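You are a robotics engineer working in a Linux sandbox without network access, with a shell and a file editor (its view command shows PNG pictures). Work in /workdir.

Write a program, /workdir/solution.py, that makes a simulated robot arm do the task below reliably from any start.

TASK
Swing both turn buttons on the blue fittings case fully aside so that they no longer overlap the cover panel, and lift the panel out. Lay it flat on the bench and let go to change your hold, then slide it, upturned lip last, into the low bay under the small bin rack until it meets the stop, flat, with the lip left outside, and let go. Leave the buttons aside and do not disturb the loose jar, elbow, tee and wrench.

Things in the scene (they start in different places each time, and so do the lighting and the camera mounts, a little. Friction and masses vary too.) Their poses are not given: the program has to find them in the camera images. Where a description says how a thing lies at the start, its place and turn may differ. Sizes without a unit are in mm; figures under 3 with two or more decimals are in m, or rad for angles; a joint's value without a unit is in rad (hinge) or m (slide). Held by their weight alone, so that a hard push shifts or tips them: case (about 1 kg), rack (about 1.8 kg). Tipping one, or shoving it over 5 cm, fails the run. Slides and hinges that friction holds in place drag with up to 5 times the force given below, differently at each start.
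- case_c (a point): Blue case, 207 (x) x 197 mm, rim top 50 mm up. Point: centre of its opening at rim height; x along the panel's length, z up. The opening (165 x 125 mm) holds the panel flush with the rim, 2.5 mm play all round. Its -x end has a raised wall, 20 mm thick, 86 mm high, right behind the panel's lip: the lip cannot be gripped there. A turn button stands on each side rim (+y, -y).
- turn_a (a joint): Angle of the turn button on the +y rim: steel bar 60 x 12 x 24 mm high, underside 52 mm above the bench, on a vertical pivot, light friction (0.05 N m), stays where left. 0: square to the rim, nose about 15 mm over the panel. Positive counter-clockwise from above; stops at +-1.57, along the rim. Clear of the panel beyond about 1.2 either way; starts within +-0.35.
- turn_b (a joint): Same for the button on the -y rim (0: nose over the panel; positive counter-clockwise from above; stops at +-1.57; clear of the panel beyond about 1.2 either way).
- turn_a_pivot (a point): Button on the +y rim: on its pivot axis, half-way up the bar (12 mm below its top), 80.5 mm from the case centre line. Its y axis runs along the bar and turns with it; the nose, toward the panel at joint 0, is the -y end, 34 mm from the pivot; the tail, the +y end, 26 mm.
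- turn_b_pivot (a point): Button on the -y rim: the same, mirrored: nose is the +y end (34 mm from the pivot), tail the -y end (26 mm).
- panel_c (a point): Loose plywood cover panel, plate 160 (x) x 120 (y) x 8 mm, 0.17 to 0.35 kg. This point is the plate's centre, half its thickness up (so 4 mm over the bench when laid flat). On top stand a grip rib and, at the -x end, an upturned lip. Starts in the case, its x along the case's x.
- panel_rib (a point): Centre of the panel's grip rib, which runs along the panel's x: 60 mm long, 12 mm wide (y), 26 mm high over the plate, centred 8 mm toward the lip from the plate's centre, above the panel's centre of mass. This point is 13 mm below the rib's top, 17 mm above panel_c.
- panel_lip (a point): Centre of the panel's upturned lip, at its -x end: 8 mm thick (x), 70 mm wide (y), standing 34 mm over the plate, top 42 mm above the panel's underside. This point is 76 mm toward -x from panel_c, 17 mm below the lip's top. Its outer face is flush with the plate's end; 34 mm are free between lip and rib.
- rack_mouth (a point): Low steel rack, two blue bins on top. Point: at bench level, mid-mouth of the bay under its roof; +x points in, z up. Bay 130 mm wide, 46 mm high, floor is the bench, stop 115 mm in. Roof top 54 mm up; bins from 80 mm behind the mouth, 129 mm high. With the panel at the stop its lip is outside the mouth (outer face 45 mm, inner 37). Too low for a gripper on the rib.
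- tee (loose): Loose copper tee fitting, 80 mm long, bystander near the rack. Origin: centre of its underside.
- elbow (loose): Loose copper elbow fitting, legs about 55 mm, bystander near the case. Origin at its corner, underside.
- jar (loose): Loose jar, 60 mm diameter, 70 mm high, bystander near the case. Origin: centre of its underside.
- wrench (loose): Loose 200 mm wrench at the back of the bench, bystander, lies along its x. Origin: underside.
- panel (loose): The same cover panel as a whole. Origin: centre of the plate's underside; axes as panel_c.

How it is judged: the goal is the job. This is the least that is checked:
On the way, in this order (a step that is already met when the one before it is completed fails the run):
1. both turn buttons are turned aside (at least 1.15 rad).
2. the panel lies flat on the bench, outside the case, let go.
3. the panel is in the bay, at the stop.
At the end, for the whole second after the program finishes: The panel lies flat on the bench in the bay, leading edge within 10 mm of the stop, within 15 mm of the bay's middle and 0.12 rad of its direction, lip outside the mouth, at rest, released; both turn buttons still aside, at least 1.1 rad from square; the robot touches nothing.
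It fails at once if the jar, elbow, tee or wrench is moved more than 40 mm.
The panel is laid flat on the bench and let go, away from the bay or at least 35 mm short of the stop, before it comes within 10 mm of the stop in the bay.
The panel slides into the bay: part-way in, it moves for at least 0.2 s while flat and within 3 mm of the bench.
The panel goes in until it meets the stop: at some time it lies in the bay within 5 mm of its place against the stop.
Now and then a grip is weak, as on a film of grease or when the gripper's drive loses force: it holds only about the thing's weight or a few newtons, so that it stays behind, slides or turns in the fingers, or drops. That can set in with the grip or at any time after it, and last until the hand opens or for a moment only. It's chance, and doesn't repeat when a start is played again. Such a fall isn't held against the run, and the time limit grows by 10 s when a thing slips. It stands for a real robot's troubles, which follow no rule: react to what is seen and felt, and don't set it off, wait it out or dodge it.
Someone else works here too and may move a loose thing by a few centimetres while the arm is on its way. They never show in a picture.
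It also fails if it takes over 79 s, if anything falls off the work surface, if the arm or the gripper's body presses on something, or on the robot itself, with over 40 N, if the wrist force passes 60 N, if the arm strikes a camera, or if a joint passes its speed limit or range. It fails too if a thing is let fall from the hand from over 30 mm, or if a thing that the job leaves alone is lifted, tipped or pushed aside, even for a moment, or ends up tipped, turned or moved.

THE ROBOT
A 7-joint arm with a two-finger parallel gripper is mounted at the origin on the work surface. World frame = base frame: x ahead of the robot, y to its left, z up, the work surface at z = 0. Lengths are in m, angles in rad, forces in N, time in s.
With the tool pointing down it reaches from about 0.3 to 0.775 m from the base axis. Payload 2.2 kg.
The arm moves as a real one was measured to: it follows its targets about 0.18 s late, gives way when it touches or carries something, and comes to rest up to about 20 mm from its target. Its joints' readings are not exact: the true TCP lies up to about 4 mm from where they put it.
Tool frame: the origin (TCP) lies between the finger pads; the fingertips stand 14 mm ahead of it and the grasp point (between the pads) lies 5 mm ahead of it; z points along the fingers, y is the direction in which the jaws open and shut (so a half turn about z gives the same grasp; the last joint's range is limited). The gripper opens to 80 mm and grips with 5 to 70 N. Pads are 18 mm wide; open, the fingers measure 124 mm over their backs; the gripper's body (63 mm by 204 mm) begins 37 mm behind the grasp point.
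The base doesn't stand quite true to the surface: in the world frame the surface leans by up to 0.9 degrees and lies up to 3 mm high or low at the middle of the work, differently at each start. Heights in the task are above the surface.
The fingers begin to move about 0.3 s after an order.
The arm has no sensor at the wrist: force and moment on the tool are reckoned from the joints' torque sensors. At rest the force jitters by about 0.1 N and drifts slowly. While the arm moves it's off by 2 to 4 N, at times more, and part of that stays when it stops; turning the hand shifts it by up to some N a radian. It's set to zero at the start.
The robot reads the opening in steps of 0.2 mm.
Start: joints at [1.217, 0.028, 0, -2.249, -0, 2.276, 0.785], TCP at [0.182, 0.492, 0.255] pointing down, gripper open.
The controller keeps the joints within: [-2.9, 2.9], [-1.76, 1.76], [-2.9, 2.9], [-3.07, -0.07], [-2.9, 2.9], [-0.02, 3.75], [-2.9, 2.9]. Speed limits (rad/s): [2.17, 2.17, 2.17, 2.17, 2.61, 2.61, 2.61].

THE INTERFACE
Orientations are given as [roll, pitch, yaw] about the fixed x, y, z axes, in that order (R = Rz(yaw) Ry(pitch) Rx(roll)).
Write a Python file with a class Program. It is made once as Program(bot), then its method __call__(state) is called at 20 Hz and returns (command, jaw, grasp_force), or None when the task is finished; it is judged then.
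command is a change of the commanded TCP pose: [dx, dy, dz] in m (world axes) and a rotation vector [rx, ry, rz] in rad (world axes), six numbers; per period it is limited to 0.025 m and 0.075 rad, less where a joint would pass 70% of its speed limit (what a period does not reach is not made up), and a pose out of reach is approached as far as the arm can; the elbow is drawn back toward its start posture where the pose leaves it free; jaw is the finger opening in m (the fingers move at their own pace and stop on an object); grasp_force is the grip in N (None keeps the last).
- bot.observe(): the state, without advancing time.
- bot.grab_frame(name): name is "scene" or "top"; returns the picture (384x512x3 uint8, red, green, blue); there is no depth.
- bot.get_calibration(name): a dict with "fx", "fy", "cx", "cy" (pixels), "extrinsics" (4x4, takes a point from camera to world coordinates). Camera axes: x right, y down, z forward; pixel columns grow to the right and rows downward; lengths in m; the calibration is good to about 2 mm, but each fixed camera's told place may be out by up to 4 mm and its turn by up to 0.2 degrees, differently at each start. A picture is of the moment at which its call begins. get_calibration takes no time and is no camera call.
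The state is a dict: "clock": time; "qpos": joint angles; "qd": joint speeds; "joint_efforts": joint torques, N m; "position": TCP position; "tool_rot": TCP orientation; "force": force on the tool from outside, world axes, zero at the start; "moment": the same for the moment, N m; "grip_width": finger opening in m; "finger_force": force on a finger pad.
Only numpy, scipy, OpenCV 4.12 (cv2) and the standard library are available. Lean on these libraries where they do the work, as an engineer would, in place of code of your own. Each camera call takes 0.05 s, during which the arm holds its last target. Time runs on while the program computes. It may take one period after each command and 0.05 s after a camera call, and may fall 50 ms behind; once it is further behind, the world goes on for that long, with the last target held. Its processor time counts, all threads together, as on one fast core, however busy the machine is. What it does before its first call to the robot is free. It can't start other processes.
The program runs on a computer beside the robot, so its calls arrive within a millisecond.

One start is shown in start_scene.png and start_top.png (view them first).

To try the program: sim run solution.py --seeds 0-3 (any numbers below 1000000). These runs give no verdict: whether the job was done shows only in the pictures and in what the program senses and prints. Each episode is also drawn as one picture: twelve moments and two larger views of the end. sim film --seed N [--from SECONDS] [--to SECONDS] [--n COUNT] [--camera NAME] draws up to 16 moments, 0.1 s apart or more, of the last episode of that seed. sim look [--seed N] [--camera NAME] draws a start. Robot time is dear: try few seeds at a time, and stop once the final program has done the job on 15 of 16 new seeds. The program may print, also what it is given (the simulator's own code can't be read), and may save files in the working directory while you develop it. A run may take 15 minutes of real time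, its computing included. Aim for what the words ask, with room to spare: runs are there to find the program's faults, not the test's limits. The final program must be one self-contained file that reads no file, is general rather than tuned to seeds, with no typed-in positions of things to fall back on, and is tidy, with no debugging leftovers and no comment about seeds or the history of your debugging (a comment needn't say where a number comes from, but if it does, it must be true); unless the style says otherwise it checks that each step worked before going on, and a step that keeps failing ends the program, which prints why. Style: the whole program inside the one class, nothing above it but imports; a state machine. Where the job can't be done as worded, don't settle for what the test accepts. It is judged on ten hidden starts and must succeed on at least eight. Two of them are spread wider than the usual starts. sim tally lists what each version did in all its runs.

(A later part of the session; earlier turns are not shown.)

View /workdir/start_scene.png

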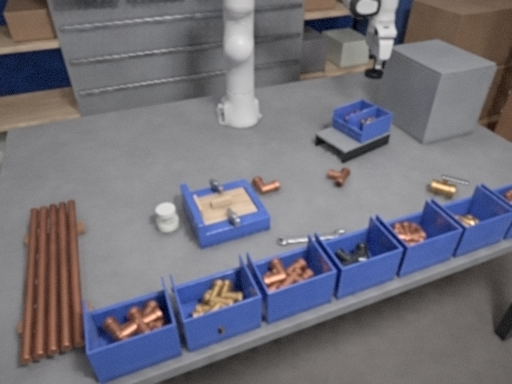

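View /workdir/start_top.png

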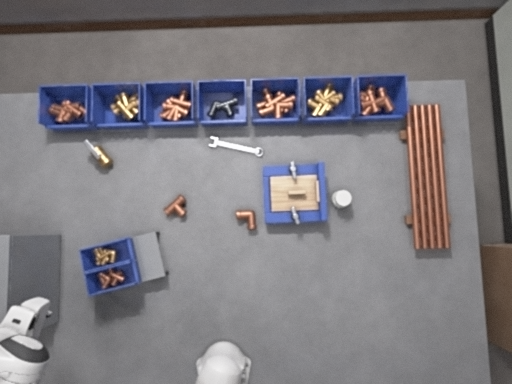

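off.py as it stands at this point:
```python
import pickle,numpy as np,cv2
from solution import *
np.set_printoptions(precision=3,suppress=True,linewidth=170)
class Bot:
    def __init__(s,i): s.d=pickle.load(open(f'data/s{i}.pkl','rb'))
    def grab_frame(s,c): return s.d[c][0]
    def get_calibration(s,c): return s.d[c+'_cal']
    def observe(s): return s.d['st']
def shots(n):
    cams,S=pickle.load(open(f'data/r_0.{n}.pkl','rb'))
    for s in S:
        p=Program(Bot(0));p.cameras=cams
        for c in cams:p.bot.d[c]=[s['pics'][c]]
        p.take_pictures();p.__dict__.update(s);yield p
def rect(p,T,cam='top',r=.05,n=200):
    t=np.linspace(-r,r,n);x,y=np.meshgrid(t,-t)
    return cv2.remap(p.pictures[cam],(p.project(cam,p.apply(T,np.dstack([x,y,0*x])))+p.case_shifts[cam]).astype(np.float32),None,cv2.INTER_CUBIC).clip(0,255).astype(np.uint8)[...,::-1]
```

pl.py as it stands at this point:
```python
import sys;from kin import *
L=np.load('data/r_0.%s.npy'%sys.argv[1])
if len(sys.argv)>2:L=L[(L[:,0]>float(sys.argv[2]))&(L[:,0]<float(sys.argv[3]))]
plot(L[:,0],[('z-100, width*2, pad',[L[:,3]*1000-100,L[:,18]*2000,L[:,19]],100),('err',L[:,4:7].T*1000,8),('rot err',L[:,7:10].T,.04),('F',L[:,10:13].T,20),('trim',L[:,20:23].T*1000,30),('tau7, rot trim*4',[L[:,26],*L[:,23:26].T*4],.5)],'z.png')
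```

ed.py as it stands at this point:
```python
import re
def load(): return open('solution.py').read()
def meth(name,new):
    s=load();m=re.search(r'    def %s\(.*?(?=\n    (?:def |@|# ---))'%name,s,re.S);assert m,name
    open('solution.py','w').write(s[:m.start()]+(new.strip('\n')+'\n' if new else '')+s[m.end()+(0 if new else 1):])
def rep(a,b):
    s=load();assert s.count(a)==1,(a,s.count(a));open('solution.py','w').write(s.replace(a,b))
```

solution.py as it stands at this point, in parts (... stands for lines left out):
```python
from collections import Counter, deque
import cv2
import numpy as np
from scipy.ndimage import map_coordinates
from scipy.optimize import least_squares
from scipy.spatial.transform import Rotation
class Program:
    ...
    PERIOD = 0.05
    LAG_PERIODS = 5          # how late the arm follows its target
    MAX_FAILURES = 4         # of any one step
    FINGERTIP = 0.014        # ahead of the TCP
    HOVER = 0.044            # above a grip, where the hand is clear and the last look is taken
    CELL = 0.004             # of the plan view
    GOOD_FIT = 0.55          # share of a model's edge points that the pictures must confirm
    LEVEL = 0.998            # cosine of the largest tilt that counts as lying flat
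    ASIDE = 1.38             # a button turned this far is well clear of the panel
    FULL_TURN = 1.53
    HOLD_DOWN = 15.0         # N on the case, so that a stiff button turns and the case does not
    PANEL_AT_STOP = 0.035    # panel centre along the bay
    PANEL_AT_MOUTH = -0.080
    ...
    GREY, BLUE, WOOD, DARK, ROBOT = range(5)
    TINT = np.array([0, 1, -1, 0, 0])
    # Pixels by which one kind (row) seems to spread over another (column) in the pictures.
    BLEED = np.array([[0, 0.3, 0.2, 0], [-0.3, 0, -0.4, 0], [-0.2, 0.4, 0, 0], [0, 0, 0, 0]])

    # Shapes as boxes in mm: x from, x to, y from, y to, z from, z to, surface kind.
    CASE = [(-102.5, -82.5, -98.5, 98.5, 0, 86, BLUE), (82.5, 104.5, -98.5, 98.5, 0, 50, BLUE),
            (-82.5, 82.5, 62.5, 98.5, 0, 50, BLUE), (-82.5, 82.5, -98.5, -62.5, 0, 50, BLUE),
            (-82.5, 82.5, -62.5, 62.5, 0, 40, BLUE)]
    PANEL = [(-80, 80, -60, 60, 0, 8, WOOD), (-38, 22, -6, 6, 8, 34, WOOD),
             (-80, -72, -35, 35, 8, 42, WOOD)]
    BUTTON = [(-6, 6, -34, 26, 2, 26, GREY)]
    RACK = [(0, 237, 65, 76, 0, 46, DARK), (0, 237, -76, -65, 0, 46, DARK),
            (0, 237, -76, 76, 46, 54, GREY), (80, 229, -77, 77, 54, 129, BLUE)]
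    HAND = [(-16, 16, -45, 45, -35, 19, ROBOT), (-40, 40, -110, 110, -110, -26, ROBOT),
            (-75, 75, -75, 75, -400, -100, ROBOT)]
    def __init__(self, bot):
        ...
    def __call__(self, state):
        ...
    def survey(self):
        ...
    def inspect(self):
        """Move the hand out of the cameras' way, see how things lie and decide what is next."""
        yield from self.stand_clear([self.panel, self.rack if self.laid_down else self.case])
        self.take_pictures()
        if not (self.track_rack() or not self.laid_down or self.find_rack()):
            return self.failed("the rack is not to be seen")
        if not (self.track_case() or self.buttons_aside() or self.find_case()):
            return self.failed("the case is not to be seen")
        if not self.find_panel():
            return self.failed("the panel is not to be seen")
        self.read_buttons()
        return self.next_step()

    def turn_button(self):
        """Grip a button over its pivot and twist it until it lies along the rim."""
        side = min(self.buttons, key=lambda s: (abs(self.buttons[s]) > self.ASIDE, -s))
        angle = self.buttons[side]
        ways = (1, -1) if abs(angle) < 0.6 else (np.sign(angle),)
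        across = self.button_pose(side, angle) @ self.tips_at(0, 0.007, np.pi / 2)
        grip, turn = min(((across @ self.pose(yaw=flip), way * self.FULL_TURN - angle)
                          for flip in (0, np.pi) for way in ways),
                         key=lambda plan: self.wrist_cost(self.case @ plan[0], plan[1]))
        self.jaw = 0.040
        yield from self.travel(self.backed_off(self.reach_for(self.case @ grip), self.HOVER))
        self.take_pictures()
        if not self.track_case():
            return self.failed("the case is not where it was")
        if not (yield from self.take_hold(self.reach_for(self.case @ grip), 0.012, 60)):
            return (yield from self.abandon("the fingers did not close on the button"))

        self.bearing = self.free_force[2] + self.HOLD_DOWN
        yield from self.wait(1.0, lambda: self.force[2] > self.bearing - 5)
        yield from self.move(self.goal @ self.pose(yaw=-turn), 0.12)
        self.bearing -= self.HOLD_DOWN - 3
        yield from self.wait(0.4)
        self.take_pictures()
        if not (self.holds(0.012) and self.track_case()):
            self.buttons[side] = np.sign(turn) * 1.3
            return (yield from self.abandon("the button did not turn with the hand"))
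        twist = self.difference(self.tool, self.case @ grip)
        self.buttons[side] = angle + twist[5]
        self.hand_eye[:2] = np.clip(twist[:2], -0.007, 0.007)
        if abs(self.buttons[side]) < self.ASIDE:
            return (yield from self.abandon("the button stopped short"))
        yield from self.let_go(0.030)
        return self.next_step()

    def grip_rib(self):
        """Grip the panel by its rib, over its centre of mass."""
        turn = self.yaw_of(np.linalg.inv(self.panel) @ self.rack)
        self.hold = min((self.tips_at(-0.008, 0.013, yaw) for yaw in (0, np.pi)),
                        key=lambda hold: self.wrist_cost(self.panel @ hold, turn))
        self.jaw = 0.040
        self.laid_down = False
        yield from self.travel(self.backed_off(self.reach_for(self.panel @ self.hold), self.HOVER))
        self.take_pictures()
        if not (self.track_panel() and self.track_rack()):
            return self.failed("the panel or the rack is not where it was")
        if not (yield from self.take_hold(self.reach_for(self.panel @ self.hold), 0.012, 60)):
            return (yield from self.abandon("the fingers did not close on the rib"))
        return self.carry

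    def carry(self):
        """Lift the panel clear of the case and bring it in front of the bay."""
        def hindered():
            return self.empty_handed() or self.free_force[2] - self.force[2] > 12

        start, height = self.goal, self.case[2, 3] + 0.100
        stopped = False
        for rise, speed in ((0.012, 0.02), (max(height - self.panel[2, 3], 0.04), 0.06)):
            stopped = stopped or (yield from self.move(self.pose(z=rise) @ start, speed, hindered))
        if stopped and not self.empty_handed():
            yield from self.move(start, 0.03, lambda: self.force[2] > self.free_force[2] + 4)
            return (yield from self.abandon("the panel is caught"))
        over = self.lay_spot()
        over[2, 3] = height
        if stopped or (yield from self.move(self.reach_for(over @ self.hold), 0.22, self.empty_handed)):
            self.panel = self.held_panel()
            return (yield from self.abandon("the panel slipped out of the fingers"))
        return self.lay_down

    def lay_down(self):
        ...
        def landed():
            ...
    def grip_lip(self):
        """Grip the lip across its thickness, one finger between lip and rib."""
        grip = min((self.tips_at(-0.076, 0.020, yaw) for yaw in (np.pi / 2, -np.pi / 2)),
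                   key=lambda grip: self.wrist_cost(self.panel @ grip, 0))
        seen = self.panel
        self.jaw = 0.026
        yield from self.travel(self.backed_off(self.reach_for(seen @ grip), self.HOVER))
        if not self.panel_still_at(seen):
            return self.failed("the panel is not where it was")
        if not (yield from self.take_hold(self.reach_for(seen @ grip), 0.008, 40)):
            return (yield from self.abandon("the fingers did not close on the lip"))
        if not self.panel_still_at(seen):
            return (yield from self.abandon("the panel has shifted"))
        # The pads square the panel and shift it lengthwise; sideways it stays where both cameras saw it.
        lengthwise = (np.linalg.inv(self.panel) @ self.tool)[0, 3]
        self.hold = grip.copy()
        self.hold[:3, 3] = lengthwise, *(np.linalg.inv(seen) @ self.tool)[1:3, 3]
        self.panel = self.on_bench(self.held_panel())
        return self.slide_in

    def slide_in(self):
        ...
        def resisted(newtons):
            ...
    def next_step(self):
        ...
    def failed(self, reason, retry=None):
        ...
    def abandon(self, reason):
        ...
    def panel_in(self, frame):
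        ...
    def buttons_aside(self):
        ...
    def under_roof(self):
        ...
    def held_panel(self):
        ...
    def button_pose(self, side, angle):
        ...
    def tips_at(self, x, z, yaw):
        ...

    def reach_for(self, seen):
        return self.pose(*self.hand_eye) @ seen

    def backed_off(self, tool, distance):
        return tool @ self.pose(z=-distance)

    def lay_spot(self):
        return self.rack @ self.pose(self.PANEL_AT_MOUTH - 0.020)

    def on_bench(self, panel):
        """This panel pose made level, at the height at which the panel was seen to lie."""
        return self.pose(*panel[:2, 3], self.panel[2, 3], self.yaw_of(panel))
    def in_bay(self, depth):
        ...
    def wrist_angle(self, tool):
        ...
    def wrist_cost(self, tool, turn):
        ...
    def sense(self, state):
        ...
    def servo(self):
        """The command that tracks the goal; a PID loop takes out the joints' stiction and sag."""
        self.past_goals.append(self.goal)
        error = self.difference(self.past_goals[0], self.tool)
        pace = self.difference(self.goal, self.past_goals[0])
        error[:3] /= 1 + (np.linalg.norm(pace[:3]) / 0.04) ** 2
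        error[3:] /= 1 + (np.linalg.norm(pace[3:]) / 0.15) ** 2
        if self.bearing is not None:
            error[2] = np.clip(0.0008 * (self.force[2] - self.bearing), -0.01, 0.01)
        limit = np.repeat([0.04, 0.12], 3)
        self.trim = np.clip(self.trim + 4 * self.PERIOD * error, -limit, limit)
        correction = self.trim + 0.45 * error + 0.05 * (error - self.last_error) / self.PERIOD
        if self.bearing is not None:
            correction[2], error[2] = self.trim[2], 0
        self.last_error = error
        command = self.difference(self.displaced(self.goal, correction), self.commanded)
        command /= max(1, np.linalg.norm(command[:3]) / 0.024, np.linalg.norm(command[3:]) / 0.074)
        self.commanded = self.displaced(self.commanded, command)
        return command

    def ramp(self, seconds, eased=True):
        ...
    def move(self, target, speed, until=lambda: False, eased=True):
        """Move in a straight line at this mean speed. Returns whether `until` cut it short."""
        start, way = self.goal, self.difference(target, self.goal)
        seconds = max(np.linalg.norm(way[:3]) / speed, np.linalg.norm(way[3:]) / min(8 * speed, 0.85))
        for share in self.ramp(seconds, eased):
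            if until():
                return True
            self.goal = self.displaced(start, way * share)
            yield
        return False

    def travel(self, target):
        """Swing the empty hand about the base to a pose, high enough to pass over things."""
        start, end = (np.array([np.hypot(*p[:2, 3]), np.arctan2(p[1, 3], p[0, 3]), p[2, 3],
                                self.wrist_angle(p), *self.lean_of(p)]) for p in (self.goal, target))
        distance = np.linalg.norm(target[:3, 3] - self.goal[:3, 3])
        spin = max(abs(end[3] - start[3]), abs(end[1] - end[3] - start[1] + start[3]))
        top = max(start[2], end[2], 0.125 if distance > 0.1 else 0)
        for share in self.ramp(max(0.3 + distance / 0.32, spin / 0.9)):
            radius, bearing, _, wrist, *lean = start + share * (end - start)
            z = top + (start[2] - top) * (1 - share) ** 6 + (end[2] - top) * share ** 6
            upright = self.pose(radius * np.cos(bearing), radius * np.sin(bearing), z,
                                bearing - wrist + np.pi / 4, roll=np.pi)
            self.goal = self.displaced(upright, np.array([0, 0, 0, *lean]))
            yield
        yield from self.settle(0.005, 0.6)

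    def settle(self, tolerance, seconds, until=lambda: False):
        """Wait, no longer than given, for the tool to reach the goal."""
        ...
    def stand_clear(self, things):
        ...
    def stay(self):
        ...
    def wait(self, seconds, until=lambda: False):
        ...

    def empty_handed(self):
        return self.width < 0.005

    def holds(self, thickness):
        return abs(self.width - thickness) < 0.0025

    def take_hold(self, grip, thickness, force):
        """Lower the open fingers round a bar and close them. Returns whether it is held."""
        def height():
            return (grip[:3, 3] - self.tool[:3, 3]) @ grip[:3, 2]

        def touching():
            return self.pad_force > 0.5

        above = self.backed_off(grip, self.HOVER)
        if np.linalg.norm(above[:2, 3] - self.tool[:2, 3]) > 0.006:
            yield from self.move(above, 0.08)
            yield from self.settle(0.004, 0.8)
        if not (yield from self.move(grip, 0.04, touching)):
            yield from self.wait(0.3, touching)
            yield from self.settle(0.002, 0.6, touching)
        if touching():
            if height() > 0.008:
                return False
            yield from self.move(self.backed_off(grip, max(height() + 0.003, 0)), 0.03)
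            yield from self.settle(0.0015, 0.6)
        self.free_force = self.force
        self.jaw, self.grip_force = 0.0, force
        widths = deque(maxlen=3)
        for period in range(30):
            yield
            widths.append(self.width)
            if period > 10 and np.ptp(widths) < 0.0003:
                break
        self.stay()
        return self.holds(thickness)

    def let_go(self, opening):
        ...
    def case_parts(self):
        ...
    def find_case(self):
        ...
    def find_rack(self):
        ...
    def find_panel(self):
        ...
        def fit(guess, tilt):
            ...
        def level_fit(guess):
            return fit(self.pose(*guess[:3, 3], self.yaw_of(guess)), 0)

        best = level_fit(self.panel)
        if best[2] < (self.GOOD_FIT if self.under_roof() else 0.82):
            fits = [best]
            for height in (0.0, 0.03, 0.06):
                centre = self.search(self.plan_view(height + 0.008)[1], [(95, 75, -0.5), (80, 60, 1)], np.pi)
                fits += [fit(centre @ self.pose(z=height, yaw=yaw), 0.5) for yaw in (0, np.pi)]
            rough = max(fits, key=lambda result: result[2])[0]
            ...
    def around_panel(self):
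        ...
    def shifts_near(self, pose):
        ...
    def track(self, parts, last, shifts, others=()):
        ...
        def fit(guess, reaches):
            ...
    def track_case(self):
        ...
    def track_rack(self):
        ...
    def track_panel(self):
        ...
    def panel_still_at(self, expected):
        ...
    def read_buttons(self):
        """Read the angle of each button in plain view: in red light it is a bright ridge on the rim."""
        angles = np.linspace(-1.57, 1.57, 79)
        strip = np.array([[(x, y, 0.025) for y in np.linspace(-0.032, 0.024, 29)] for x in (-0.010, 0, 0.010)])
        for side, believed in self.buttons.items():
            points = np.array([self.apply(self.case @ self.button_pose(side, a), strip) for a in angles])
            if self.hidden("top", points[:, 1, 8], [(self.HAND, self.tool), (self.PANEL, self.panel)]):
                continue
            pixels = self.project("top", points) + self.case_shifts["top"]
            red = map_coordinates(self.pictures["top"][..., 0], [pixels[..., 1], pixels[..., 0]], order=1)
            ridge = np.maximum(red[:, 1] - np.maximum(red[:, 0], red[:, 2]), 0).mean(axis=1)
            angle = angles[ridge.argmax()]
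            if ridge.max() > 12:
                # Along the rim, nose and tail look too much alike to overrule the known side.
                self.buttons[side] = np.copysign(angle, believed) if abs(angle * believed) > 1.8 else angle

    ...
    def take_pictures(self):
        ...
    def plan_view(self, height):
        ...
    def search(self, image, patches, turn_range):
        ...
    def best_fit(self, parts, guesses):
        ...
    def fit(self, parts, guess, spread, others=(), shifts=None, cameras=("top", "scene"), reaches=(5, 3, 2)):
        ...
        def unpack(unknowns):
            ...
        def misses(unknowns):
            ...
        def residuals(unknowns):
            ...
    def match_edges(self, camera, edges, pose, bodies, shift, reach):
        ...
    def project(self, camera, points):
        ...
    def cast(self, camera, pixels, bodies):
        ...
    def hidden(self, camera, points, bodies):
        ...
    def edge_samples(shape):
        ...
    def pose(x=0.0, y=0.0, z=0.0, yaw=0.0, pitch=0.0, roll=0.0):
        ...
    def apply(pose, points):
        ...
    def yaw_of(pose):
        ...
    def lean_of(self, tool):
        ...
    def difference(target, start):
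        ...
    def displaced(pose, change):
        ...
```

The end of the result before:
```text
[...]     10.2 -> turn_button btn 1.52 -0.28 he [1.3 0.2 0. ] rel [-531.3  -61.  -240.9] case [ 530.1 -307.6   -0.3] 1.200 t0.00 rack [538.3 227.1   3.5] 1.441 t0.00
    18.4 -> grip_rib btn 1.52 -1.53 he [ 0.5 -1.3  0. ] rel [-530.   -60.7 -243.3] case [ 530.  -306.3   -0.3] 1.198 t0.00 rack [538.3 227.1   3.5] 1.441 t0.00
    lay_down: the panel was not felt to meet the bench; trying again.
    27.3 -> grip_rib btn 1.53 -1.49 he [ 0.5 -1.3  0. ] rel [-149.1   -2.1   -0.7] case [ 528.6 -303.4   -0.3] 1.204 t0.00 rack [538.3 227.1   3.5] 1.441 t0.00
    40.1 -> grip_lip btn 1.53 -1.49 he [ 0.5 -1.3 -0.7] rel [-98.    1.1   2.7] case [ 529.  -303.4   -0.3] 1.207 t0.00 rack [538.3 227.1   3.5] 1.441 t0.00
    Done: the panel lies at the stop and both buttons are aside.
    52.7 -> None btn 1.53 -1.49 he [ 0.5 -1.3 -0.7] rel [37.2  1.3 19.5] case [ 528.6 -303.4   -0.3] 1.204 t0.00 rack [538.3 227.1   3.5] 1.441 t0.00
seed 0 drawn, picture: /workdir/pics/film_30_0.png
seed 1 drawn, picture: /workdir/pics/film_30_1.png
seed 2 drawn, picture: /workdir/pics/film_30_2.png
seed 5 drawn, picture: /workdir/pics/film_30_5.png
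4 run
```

```bash
cd /workdir; sed -n '12,60p' data/r_0.43841.txt; grep -A14 -m1 'STATE inspect' data/r_0.44017.txt;  cat > t8.py <<'E'
from off import *
import sys
o=[]
for n in sys.argv[1:]:
  for p in [p for p in shots(n) if p.state=='inspect'][:2]:
    r=[]
    for c in p.cameras:
        u,v=p.project(c,p.apply(p.case,np.array([.05,0,.04])))
        r.append(cv2.resize(cv2.getRectSubPix(p.pictures[c].clip(0,255).astype(np.uint8),(150,130),(u,v)),None,fx=3.2,fy=3.2,interpolation=cv2.INTER_CUBIC))
    o.append(np.vstack(r))
cv2.imwrite('y.png',np.hstack(o)[...,::-1])
E
python3 t8.py 43841 44017; python3 pl.py 43841 18 46; sim tally | tail -2
```

View /workdir/y.png

View /workdir/z.png

```text
8.3 fit case [ 531.9 -177.2    5.5] 1.782 t0.00 q0.84
10.0 STATE turn_button
11.9 fit case [ 530.1 -176.9    5.5] 1.777 t0.00 q0.93
16.9 fit case [ 530.8 -176.5    5.5] 1.778 t0.00 q0.93
18.4 STATE grip_rib
19.2 fit panel [ 532.3 -173.9   47.5] 1.761 t0.00 q0.95
19.2 fit rack [481.1 286.8   7. ] 1.319 t0.00 q0.84
21.5 STATE carry
24.7 STATE inspect
26.3 fit rack [480.7 287.4   7. ] 1.320 t0.00 q0.89
26.3 fit case [ 531.2 -176.5    5.5] 1.778 t0.00 q0.78
26.3 fit panel [ 521.2 -113.4   79.7] 1.843 t0.00 q0.21
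26.3 fit panel [ 542. -172.    0.] 1.700 t0.00 q0.00
26.3 fit panel [ 542. -172.    0.] -1.442 t0.00 q0.00
26.3 fit panel [ 525.2 -178.2   26.4] 1.761 t0.02 q0.56
26.3 fit panel [ 540.7 -181.2   32.1] -1.402 t0.27 q0.50
26.3 fit panel [ 535.3 -174.9   29.5] 1.782 t0.42 q0.74
26.3 fit panel [ 531.4 -177.5   43.2] -1.359 t0.16 q0.69
26.3 fit panel [ 535.6 -174.2   35.9] 1.800 t0.00 q0.42
26.3 fit panel [ 535.4 -174.9   29.2] 1.782 t0.43 q0.76
26.3 STATE grip_rib
29.2 fit panel [ 534.2 -175.3   28.7] 1.787 t0.43 q0.77
29.2 fit rack [481.3 286.9   7. ] 1.321 t0.00 q0.81
33.6 STATE inspect
35.9 fit rack [481.  287.1   7. ] 1.320 t0.00 q0.84
35.9 fit case [ 525.3 -178.2    5.5] 1.786 t0.00 q0.32
35.9 fit case [ 547.3 -173.4    5.5] 1.788 t0.00 q0.73
35.9 fit panel [ 545.7 -172.1   32.3] 1.785 t0.00 q0.46
35.9 fit panel [ 554. -172.    0.] 1.800 t0.00 q0.00
35.9 fit panel [ 554. -172.    0.] -1.342 t0.00 q0.00
35.9 fit panel [ 554.9 -169.9   37.2] 1.812 t0.07 q0.75
35.9 fit panel [ 548.4 -182.5   31.2] -1.301 t0.38 q0.43
35.9 fit panel [ 550.4 -171.7   31.4] 1.783 t0.38 q0.68
35.9 fit panel [ 546.6 -173.7   46.3] -1.357 t0.12 q0.81
35.9 fit panel [ 554.6 -171.8   41.8] -1.346 t0.00 q0.68
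35.9 fit panel [ 551.3 -172.8   29.5] -1.349 t0.43 q0.67
35.9 STATE grip_rib
38.6 fit panel [ 559.1 -170.5   41.8] -1.353 t0.00 q0.30
38.6 fit panel [ 587.2 -181.6   41.8] -1.287 t0.00 q0.58
38.6 fit rack [481.  286.9   7. ] 1.320 t0.00 q0.83
43.6 STATE inspect
44.9 fit rack [480.9 287.1   7. ] 1.318 t0.00 q0.82
44.9 fit case [ 547.8 -173.7    5.5] 1.785 t0.00 q0.84
44.9 fit panel [ 587.2 -181.6   41.8] -1.287 t0.00 q0.00
44.9 fit panel [ 558. -172.    0.] 1.800 t0.00 q0.00
44.9 fit panel [ 558. -172.    0.] -1.342 t0.00 q0.00
44.9 fit panel [ 538.9 -171.5   24.8] 1.746 t0.09 q0.57
44.9 fit panel [ 554.  -177.    35.4] -1.391 t0.38 q0.39
44.9 fit panel [ 551.8 -171.5   29.3] 1.780 t0.42 q0.71
26.1 STATE inspect
27.3 fit rack [400.5 207.2  -0.4] 1.578 t0.00 q0.89
27.3 fit case [ 583.5 -183.5   -1. ] 2.238 t0.00 q0.74
27.3 fit panel [422.6  71.1 104.1] 1.666 t0.00 q0.00
27.3 fit panel [468.7   2.7  -1.4] 1.841 t0.00 q0.90
27.3 fit panel [468.8   1.8  -1.4] -1.303 t0.01 q0.80
27.3 fit panel [468.7   2.6  -0.5] 1.841 t0.01 q0.92
27.3 fit panel [468.4   2.7   7.2] -1.295 t0.12 q0.65
27.3 fit panel [468.5   0.1  29.4] 1.843 t0.03 q0.56
27.3 fit panel [468.9  -0.2  38. ] -1.281 t0.36 q0.53
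27.3 fit panel [468.7   2.7  -1.3] 1.841 t0.00 q0.91
27.3 fit panel [468.7   2.7  -1.4] 1.841 t0.00 q0.91
27.3 STATE grip_rib
29.8 fit panel [468.6   2.7  -1.3] 1.850 t0.00 q0.81
29.8 fit rack [401.  207.8  -0.4] 1.583 t0.00 q0.87
version 6, dev.py: 4 runs, on seeds 0-2,5; peak wrist force 35 N, highest fall 61 mm, largest shift of a thing to be left alone 6 mm
The program as it stands hasn't run.
```

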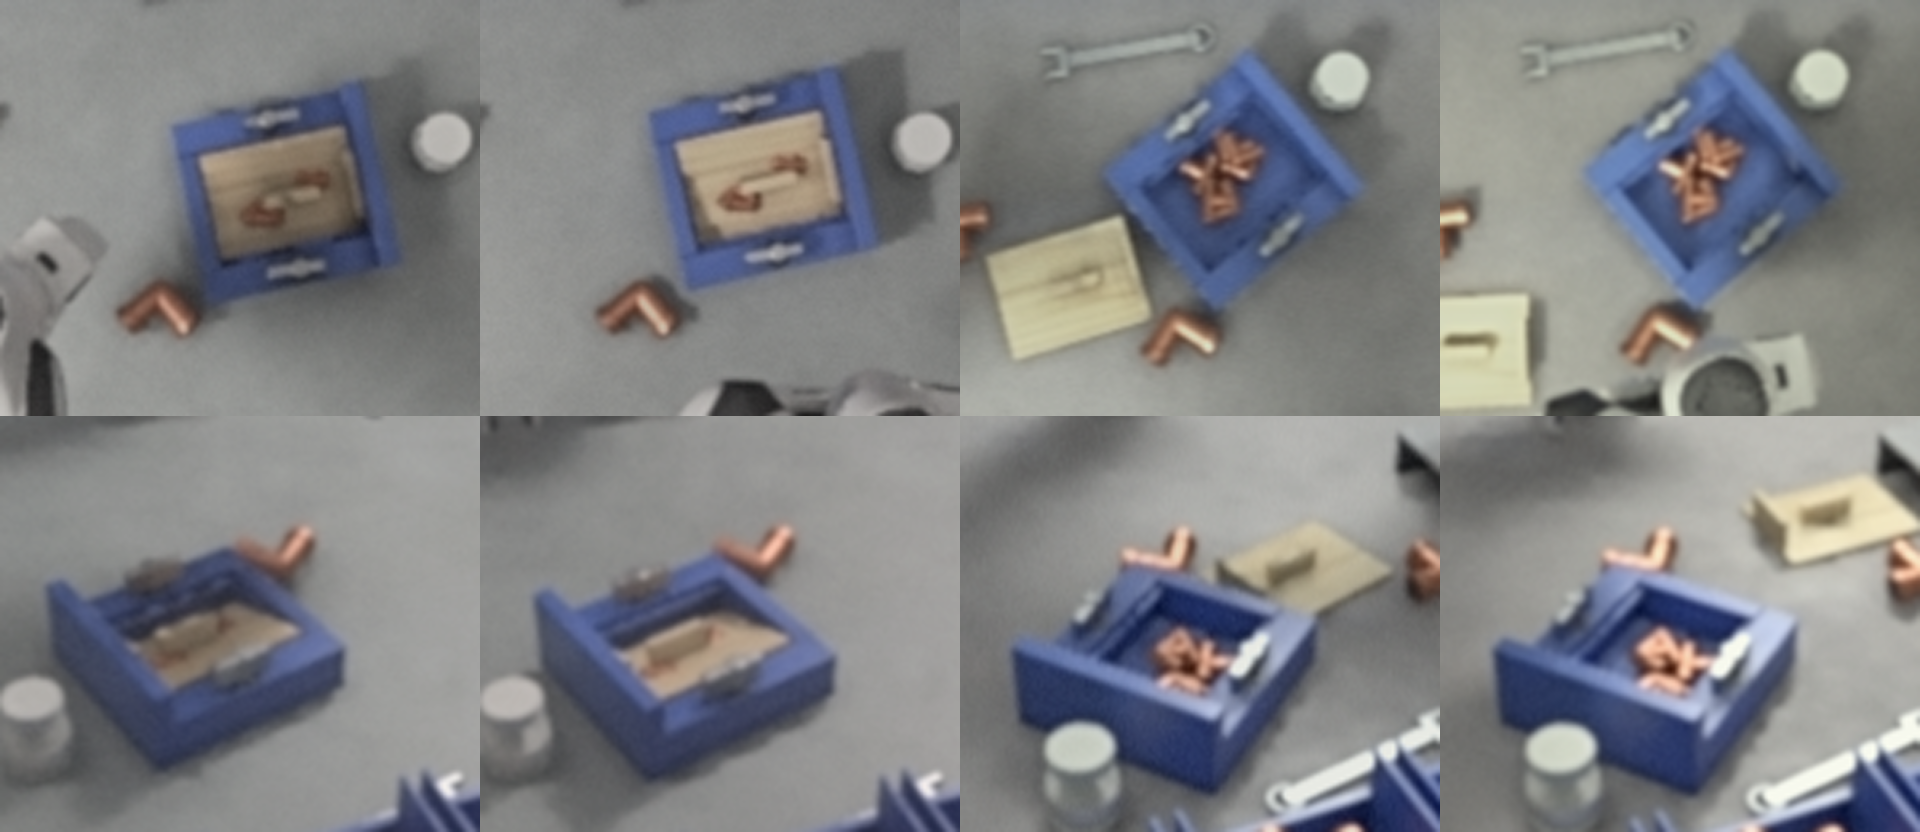

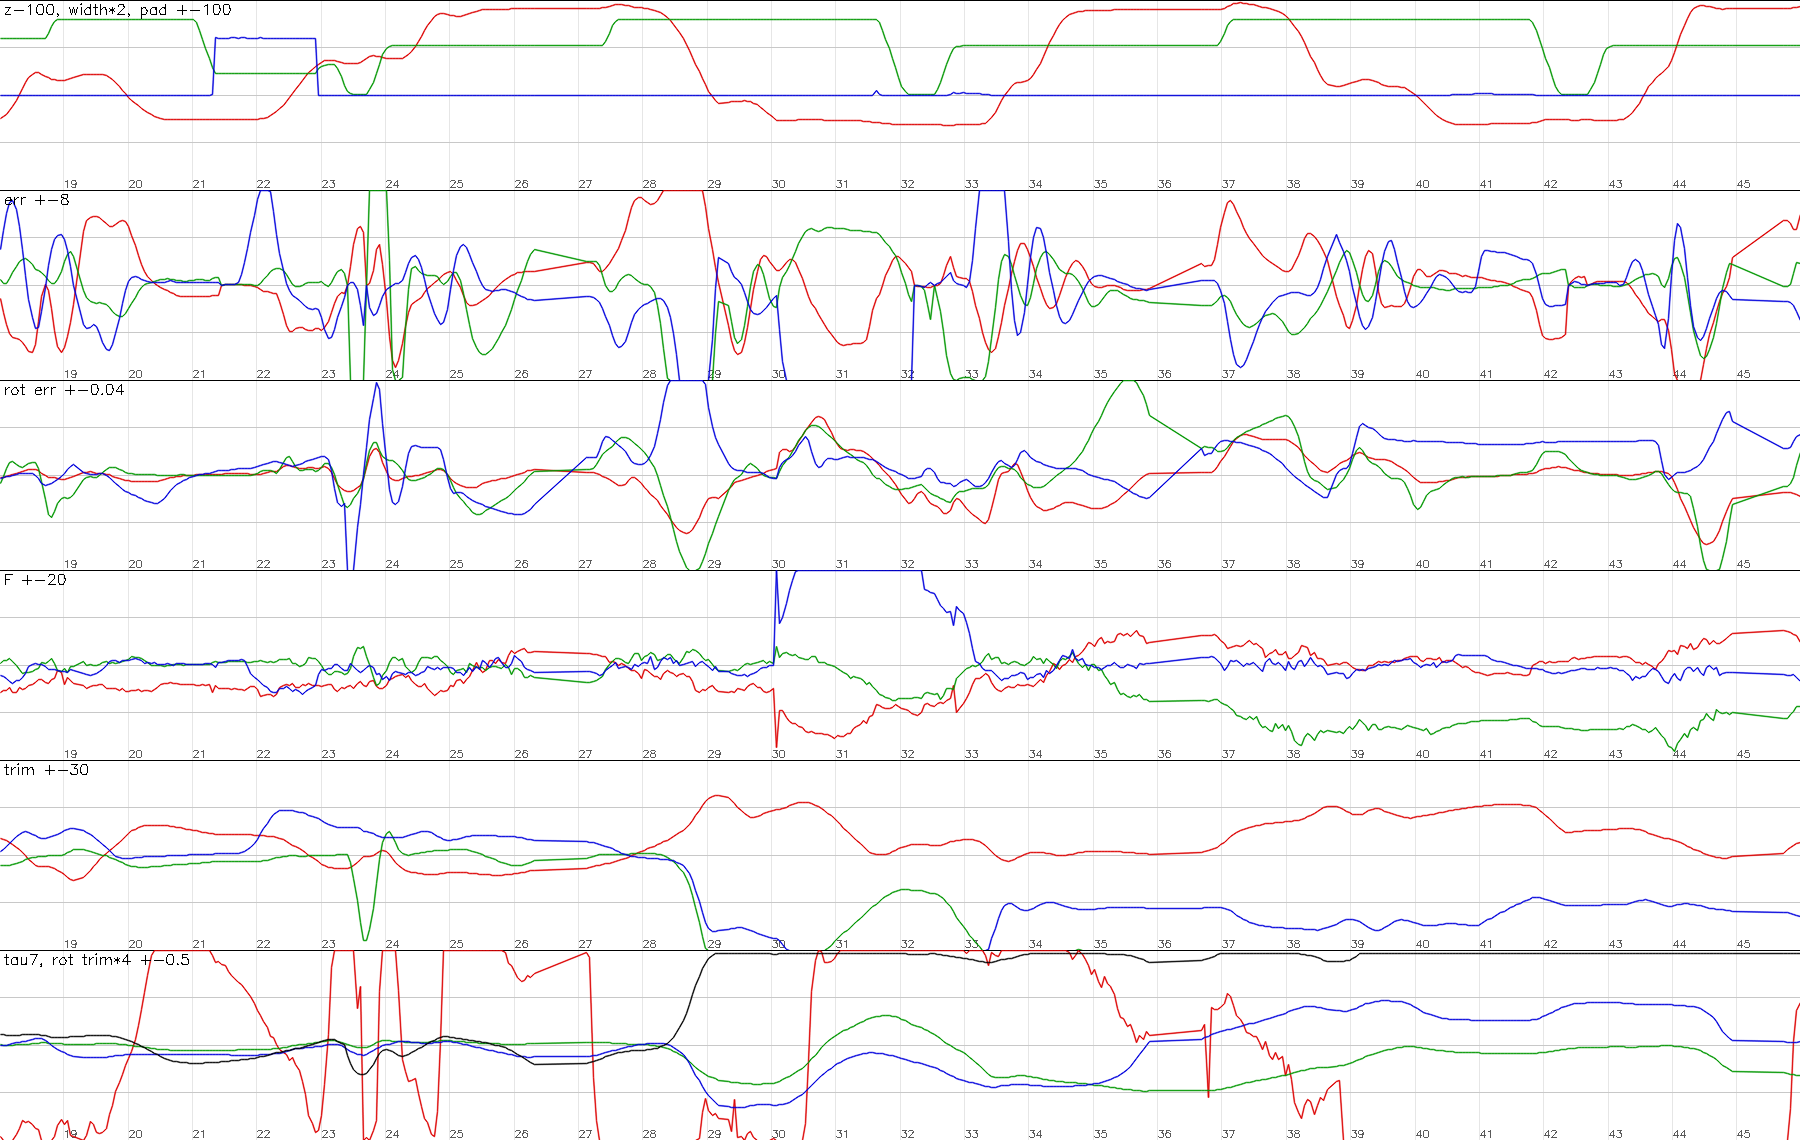

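```bash
cd /workdir; cat > e4.py <<'E'
from ed import *
rep('(-82.5, 82.5, -62.5, 62.5, 0, 40, BLUE)','(-82.5, 82.5, -62.5, 62.5, 0, 4, BLUE)')
meth('grip_rib','''
    def grip_rib(self):
        """Grip the panel by its rib, over its centre of mass."""
        turn = self.yaw_of(np.linalg.inv(self.panel) @ self.rack)
        tips, play = (0.013, 0.0025) if self.panel[2, 2] > self.LEVEL else (0.018, 0.008)
        self.hold = min((self.tips_at(-0.008, tips, yaw) for yaw in (0, np.pi)),
                        key=lambda hold: self.wrist_cost(self.panel @ hold, turn))
        self.jaw = 0.040
        self.laid_down = False
        yield from self.travel(self.backed_off(self.rib_grip(), self.HOVER))
        self.take_pictures()
        if not (self.track_panel() and self.track_rack()):
            return self.failed("the panel or the rack is not where it was")
        if not (yield from self.take_hold(self.rib_grip(), 60)) or not self.holds(0.012, play):
            return (yield from self.abandon("the fingers did not close on the rib"))
        return self.carry
''')
rep('''    def lay_spot(''','''    def rib_grip(self):
        """Tool pose on the rib. The wide hand does not roll with a tilted panel; the pads right it."""
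        roll = np.arctan2(self.panel[2, 1], self.panel[2, 2])
        return self.reach_for(self.panel @ self.pose(z=0.026, roll=-roll) @ self.pose(z=-0.026) @ self.hold)

    def lay_spot(''')
rep('self.take_hold(self.reach_for(self.case @ grip), 0.012, 60)):','self.take_hold(self.reach_for(self.case @ grip), 60)) or not self.holds(0.012):')
rep('self.take_hold(self.reach_for(seen @ grip), 0.008, 40)):','self.take_hold(self.reach_for(seen @ grip), 40)) or not self.holds(0.008):')
rep('''grip, thickness, force):
        """Lower the open fingers round a bar and close them. Returns whether it is held."""''','''grip, force):
        """Lower the open fingers round a bar and close them. False if something is in the way."""
        in_air = self.force[2]
''')
rep('return self.pad_force > 0.5','return self.pad_force > 0.5 or self.force[2] - in_air > 8')
rep('''        return self.holds(thickness)
''','''        return True
''')
meth('holds','''
    def holds(self, thickness, play=0.0025):
        return abs(self.width - thickness) < play
''')
rep('''        yield from self.settle(0.005, 0.6)
''','''        yield from self.settle(0.005, 0.6)
        # In free space the trim is all offset: book it, so that its limit bounds only the contact force.
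        self.commanded, self.trim = self.displaced(self.commanded, -self.trim), np.zeros(6)
''')
rep('limit = np.repeat([0.04, 0.12], 3)','limit = np.repeat([0.035, 0.15], 3)')
rep('''            self.panel = self.held_panel()
            return''','''            self.panel = self.held_panel()
            yield from self.wait(0.3)
            return''')
rep('''        start, height = self.goal, self.case[2, 3] + 0.100
''','''        start, height = self.goal, self.case[2, 3] + 0.100 + 0.08 * abs(self.panel[2, 0])
''')
rep('''                fits += [fit(centre @ self.pose(z=height, yaw=yaw), 0.5) for yaw in (0, np.pi)]
''','''                reversed_ends = centre[:3, 0] @ self.panel[:3, 0] < 0
                fits.append(fit(centre @ self.pose(z=height, yaw=np.pi * reversed_ends), 0.5))
''')
rep('for height in (0.0, 0.03, 0.06):','for height in (0.0, 0.025, 0.05, 0.075):')
rep('''            if ridge.max() > 12:
                # Along the rim, nose and tail look too much alike to overrule the known side.
                self.buttons[side] = np.copysign(angle, believed) if abs(angle * believed) > 1.8 else angle
''','''            if abs(angle) > 1.3 and abs(believed) > 0.6:
                angle = np.copysign(angle, believed)    # along the rim, nose and tail look alike
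            confirms_felt_angle = abs(believed) >= self.ASIDE and abs(angle - believed) < 0.2
            if ridge.max() > 12 and not confirms_felt_angle:
                self.buttons[side] = angle
''')
rep('self.pose(yaw=-turn), 0.12)','self.pose(yaw=-turn), 0.12, lambda: not self.holds(0.012))')
rep('''        if not (self.holds(0.012) and self.track_case()):
            self.buttons[side] = np.sign(turn) * 1.3
            return (yield from self.abandon("the button did not turn with the hand"))
        twist = self.difference(self.tool, self.case @ grip)
''','''        sure = self.track_case() and self.holds(0.012)
        twist = self.difference(self.tool, self.case @ grip)
        if not sure:
            self.buttons[side] = np.clip(angle + twist[5], -1.2, 1.2)
            return (yield from self.abandon("the button did not turn with the hand"))
''')
rep('if not (self.track_rack() or not self.laid_down or self.find_rack()):','if not (self.track_rack() or self.find_rack()) and self.laid_down:')
E
python3 e4.py; cat > inj.py <<'E'

Base2=Program
class Program(Base2):
    t0=None;n=0
    def lay_spot(s):
        T=super().lay_spot()
        return T@s.pose(-.02,.03,0,.15) if s.name[-5:]=='43589' else T
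    def in_bay(s,d):
        T=super().in_bay(d)
        return s.pose(*.011*s.rack[:3,1])@T if s.name[-5:]=='47467' and not s.failures['slide_in'] else T
    def __call__(s,st):
        r=super().__call__(st)
        if r is None: return r
        k=s.name[-5:]
        if k=='43589':
            if s.current.__name__=='turn_button' and not s.failures and s.bearing is not None:
                s.n+=1
                if s.n>22:return r[0],.022,5
            return r
        if k=='47467':return r
        z,d={'43841':(.075,0),'42905':(.09,.006)}[k]
        if s.t0 is None and s.current.__name__=='carry':
            h=s.held_panel()
            if h[2,3]>z and np.linalg.norm((s.goal@np.linalg.inv(s.hold))[:2,3]-s.hand_eye[:2]-s.panel[:2,3])>=d: s.t0=s.t
        if s.t0 and s.t-s.t0<.3: return r[0],.016,r[2]
        return r
E
cat solution.py dbgtail.py inj.py > dev.py; sim run dev.py --seeds 0,2,4,6 | cut -c1-220; python3 t8.py 43841 42905; sim tally | tail -2
```

View /workdir/y.png

```text
seed 0: ran (53.66 s, 1.26 s of it while the program computed)
  peaks (forces smoothed over 0.04 s; joint_speed as a share of its limit): {'wrist_N': 18.87, 'joint_speed': 0.52}
  printed:
    data/r_0.43841
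    0.1 -> turn_button btn 0.20 0.12 he [0. 0. 0.] rel [-437.1 -162.9  452.9] case [ 531.  -176.8    5.5] 1.774 t0.00 rack [481.2 287.    7. ] 1.321 t0.00
    10.2 -> turn_button btn 1.53 0.12 he [ 1.1 -0.7  0. ] rel [-437.4 -163.4  462.6] case [ 531.5 -177.2    5.5] 1.784 t0.00 rack [481.2 287.    7. ] 1.321 t0.00
    18.6 -> grip_rib btn 1.53 1.54 he [ 0.  -0.5  0. ] rel [-437.1 -162.9  458.7] case [ 531.1 -176.8    5.5] 1.780 t0.00 rack [481.2 287.    7. ] 1.321 t0.00
    carry: the panel slipped out of the fingers; trying again.
    26.8 -> grip_rib btn 1.53 1.54 he [ 0.  -0.5  0. ] rel [-434.6 -166.4  454.7] case [ 531.  -176.8    5.5] 1.780 t0.00 rack [481.2 287.    7. ] 1.321 t0.00
    40.3 -> grip_lip btn 1.53 1.54 he [ 0.  -0.5 -1.5] rel [-102.1   -1.6   10.4] case [ 530.9 -176.8    5.5] 1.785 t0.00 rack [481.2 287.    7. ] 1.321 t0.00
    Done: the panel lies at the stop and both buttons are aside.
    52.3 -> None btn 1.53 1.54 he [ 0.  -0.5 -1.5] rel [ 32.9   1.2 -11.5] case [ 530.8 -176.7    5.5] 1.784 t0.00 rack [483.7 289.6   7. ] 1.332 t0.00
seed 2: ran (54.16 s, 1.26 s of it while the program computed)
  peaks (forces smoothed over 0.04 s; joint_speed as a share of its limit): {'wrist_N': 19.81, 'joint_speed': 0.49}
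  printed:
    data/r_0.42905
    0.1 -> turn_button btn -0.32 -0.28 he [0. 0. 0.] rel [-478.5 -177.3  -36.6] case [ 588.7 -234.4    1.3] 1.363 t0.00 rack [495.5 267.3   4.4] 1.400 t0.00
    10.6 -> turn_button btn 1.53 -0.28 he [-2.3  0.9  0. ] rel [-479.4 -180.6  -25.2] case [ 591.8 -235.9    1.3] 1.374 t0.00 rack [495.5 267.3   4.4] 1.400 t0.00
    18.7 -> grip_rib btn 1.53 -1.55 he [-3.4 -3.2  0. ] rel [-478.4 -181.   -14.4] case [ 592.4 -234.9    1.3] 1.385 t0.00 rack [495.5 267.3   4.4] 1.400 t0.00
    carry: the panel slipped out of the fingers; trying again.
    26.9 -> grip_rib btn 1.53 -1.55 he [-3.4 -3.2  0. ] rel [-453.7 -172.2  -44.3] case [ 593.8 -235.9    1.3] 1.396 t0.00 rack [495.5 267.3   4.4] 1.400 t0.00
    40.2 -> grip_lip btn 1.53 -1.55 he [-3.4 -3.2 -0.9] rel [-101.7   -2.1   29.5] case [ 594.3 -235.8    1.3] 1.393 t0.00 rack [495.5 267.3   4.4] 1.400 t0.00
    Done: the panel lies at the stop and both buttons are aside.
    52.8 -> None btn 1.53 -1.55 he [-3.4 -3.2 -0.9] rel [35.9  2.3 13.7] case [ 594.2 -235.8    1.3] 1.393 t0.00 rack [495.5 267.3   4.4] 1.400 t0.00
seed 4: ran (52.83 s, 0.47 s of it while the program computed)
  peaks (forces smoothed over 0.04 s; joint_speed as a share of its limit): {'wrist_N': 18.97, 'joint_speed': 0.47}
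  printed:
    data/r_0.43589
    0.1 -> turn_button btn -0.12 -0.16 he [0. 0. 0.] rel [-491.8  -82.9 -189.9] case [ 551.  -212.2    3.8] 1.364 t0.00 rack [476.4 280.9   2. ] 1.554 t0.00
    turn_button: the button did not turn with the hand; trying again.
    10.5 -> turn_button btn 0.48 -0.16 he [0. 0. 0.] rel [-492.5  -87.1 -172.7] case [ 555.3 -213.9    3.8] 1.373 t0.00 rack [476.4 280.9   2. ] 1.554 t0.00
    18.0 -> turn_button btn 1.54 -0.16 he [ 3.6 -4.3  0. ] rel [-492.   -86.7 -177.2] case [ 554.9 -213.3    3.8] 1.369 t0.00 rack [476.4 280.9   2. ] 1.554 t0.00
    27.0 -> grip_rib btn 1.54 1.53 he [ 5.2 -1.4  0. ] rel [-490.1  -83.9 -189.7] case [ 552.2 -211.4    3.8] 1.356 t0.00 rack [476.4 280.9   2. ] 1.554 t0.00
    38.7 -> grip_lip btn 1.54 1.53 he [ 5.2 -1.4 -0.1] rel [-120.1   29.1  167.2] case [ 552.6 -212.9    3.8] 1.343 t0.00 rack [476.4 280.9   2. ] 1.554 t0.00
    Done: the panel lies at the stop and both buttons are aside.
    51.4 -> None btn 1.54 1.53 he [ 5.2 -1.4 -0.1] rel [36.3  2.9 41.7] case [ 553.3 -213.1    3.8] 1.344 t0.00 rack [474.3 280.5   2. ] 1.541 t0.00
seed 6: ran (72.81 s, 0.41 s of it while the program computed)
  peaks (forces smoothed over 0.04 s; joint_speed as a share of its limit): {'wrist_N': 15.34, 'joint_speed': 0.5}
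  printed:
    data/r_0.47467
    0.1 -> turn_button btn -0.24 -0.04 he [0. 0. 0.] rel [-552.3   56.2  133.1] case [ 511.7 -257.3    2.2] 1.877 t0.00 rack [471.9 296.5   1.9] 1.744 t0.00
    10.2 -> turn_button btn -1.54 -0.04 he [0.8 1.1 0. ] rel [-553.3   55.   148.6] case [ 513.  -258.     2.2] 1.893 t0.00 rack [471.9 296.5   1.9] 1.744 t0.00
    18.9 -> grip_rib btn -1.54 1.53 he [ 1.5 -0.8  0. ] rel [-553.    57.2  155.3] case [ 510.8 -258.1    2.2] 1.899 t0.00 rack [471.9 296.5   1.9] 1.744 t0.00
    carry: the panel slipped out of the fingers; trying again.
    27.0 -> grip_rib btn -1.54 1.53 he [ 1.5 -0.8  0. ] rel [-552.5   54.9  173.7] case [ 512.2 -257.9    2.2] 1.911 t0.00 rack [471.9 296.5   1.9] 1.744 t0.00
    carry: the panel slipped out of the fingers; trying again.
    35.0 -> grip_rib btn -1.54 1.53 he [ 1.5 -0.8  0. ] rel [-552.3   53.7  173.6] case [ 513.6 -257.4    2.2] 1.914 t0.00 rack [471.9 296.5   1.9] 1.744 t0.00
    47.9 -> grip_lip btn -1.54 1.53 he [ 1.5 -0.8 -0.4] rel [-100.6    0.9    7.4] case [ 513.8 -257.9    2.2] 1.919 t0.00 rack [471.9 296.5   1.9] 1.744 t0.00
    slide_in: the panel caught on the mouth of the bay; trying again.
    58.6 -> grip_lip btn -1.54 1.53 he [ 1.5 -0.8 -0.4] rel [-88.5   3.8  51.9] case [ 513.1 -257.4    2.2] 1.917 t0.00 rack [467.1 304.    1.9] 1.707 t0.00
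    Done: the panel lies at the stop and both buttons are aside.
    71.4 -> None btn -1.54 1.53 he [ 1.5 -0.8 -0.4] rel [36.9  3.5 36. ] case [ 513.8 -257.6    2.2] 1.919 t0.00 rack [467.1 304.    1.9] 1.707 t0.00
seed 0 drawn, picture: /workdir/pics/film_34_0.png
seed 2 drawn, picture: /workdir/pics/film_34_2.png
seed 4 drawn, picture: /workdir/pics/film_34_4.png
seed 6 drawn, picture: /workdir/pics/film_34_6.png
4 run
version 7, dev.py: 4 runs, on seeds 0,2,4,6; peak wrist force 20 N, highest fall 37 mm, largest shift of a thing to be left alone 0 mm
The program as it stands hasn't run.
```

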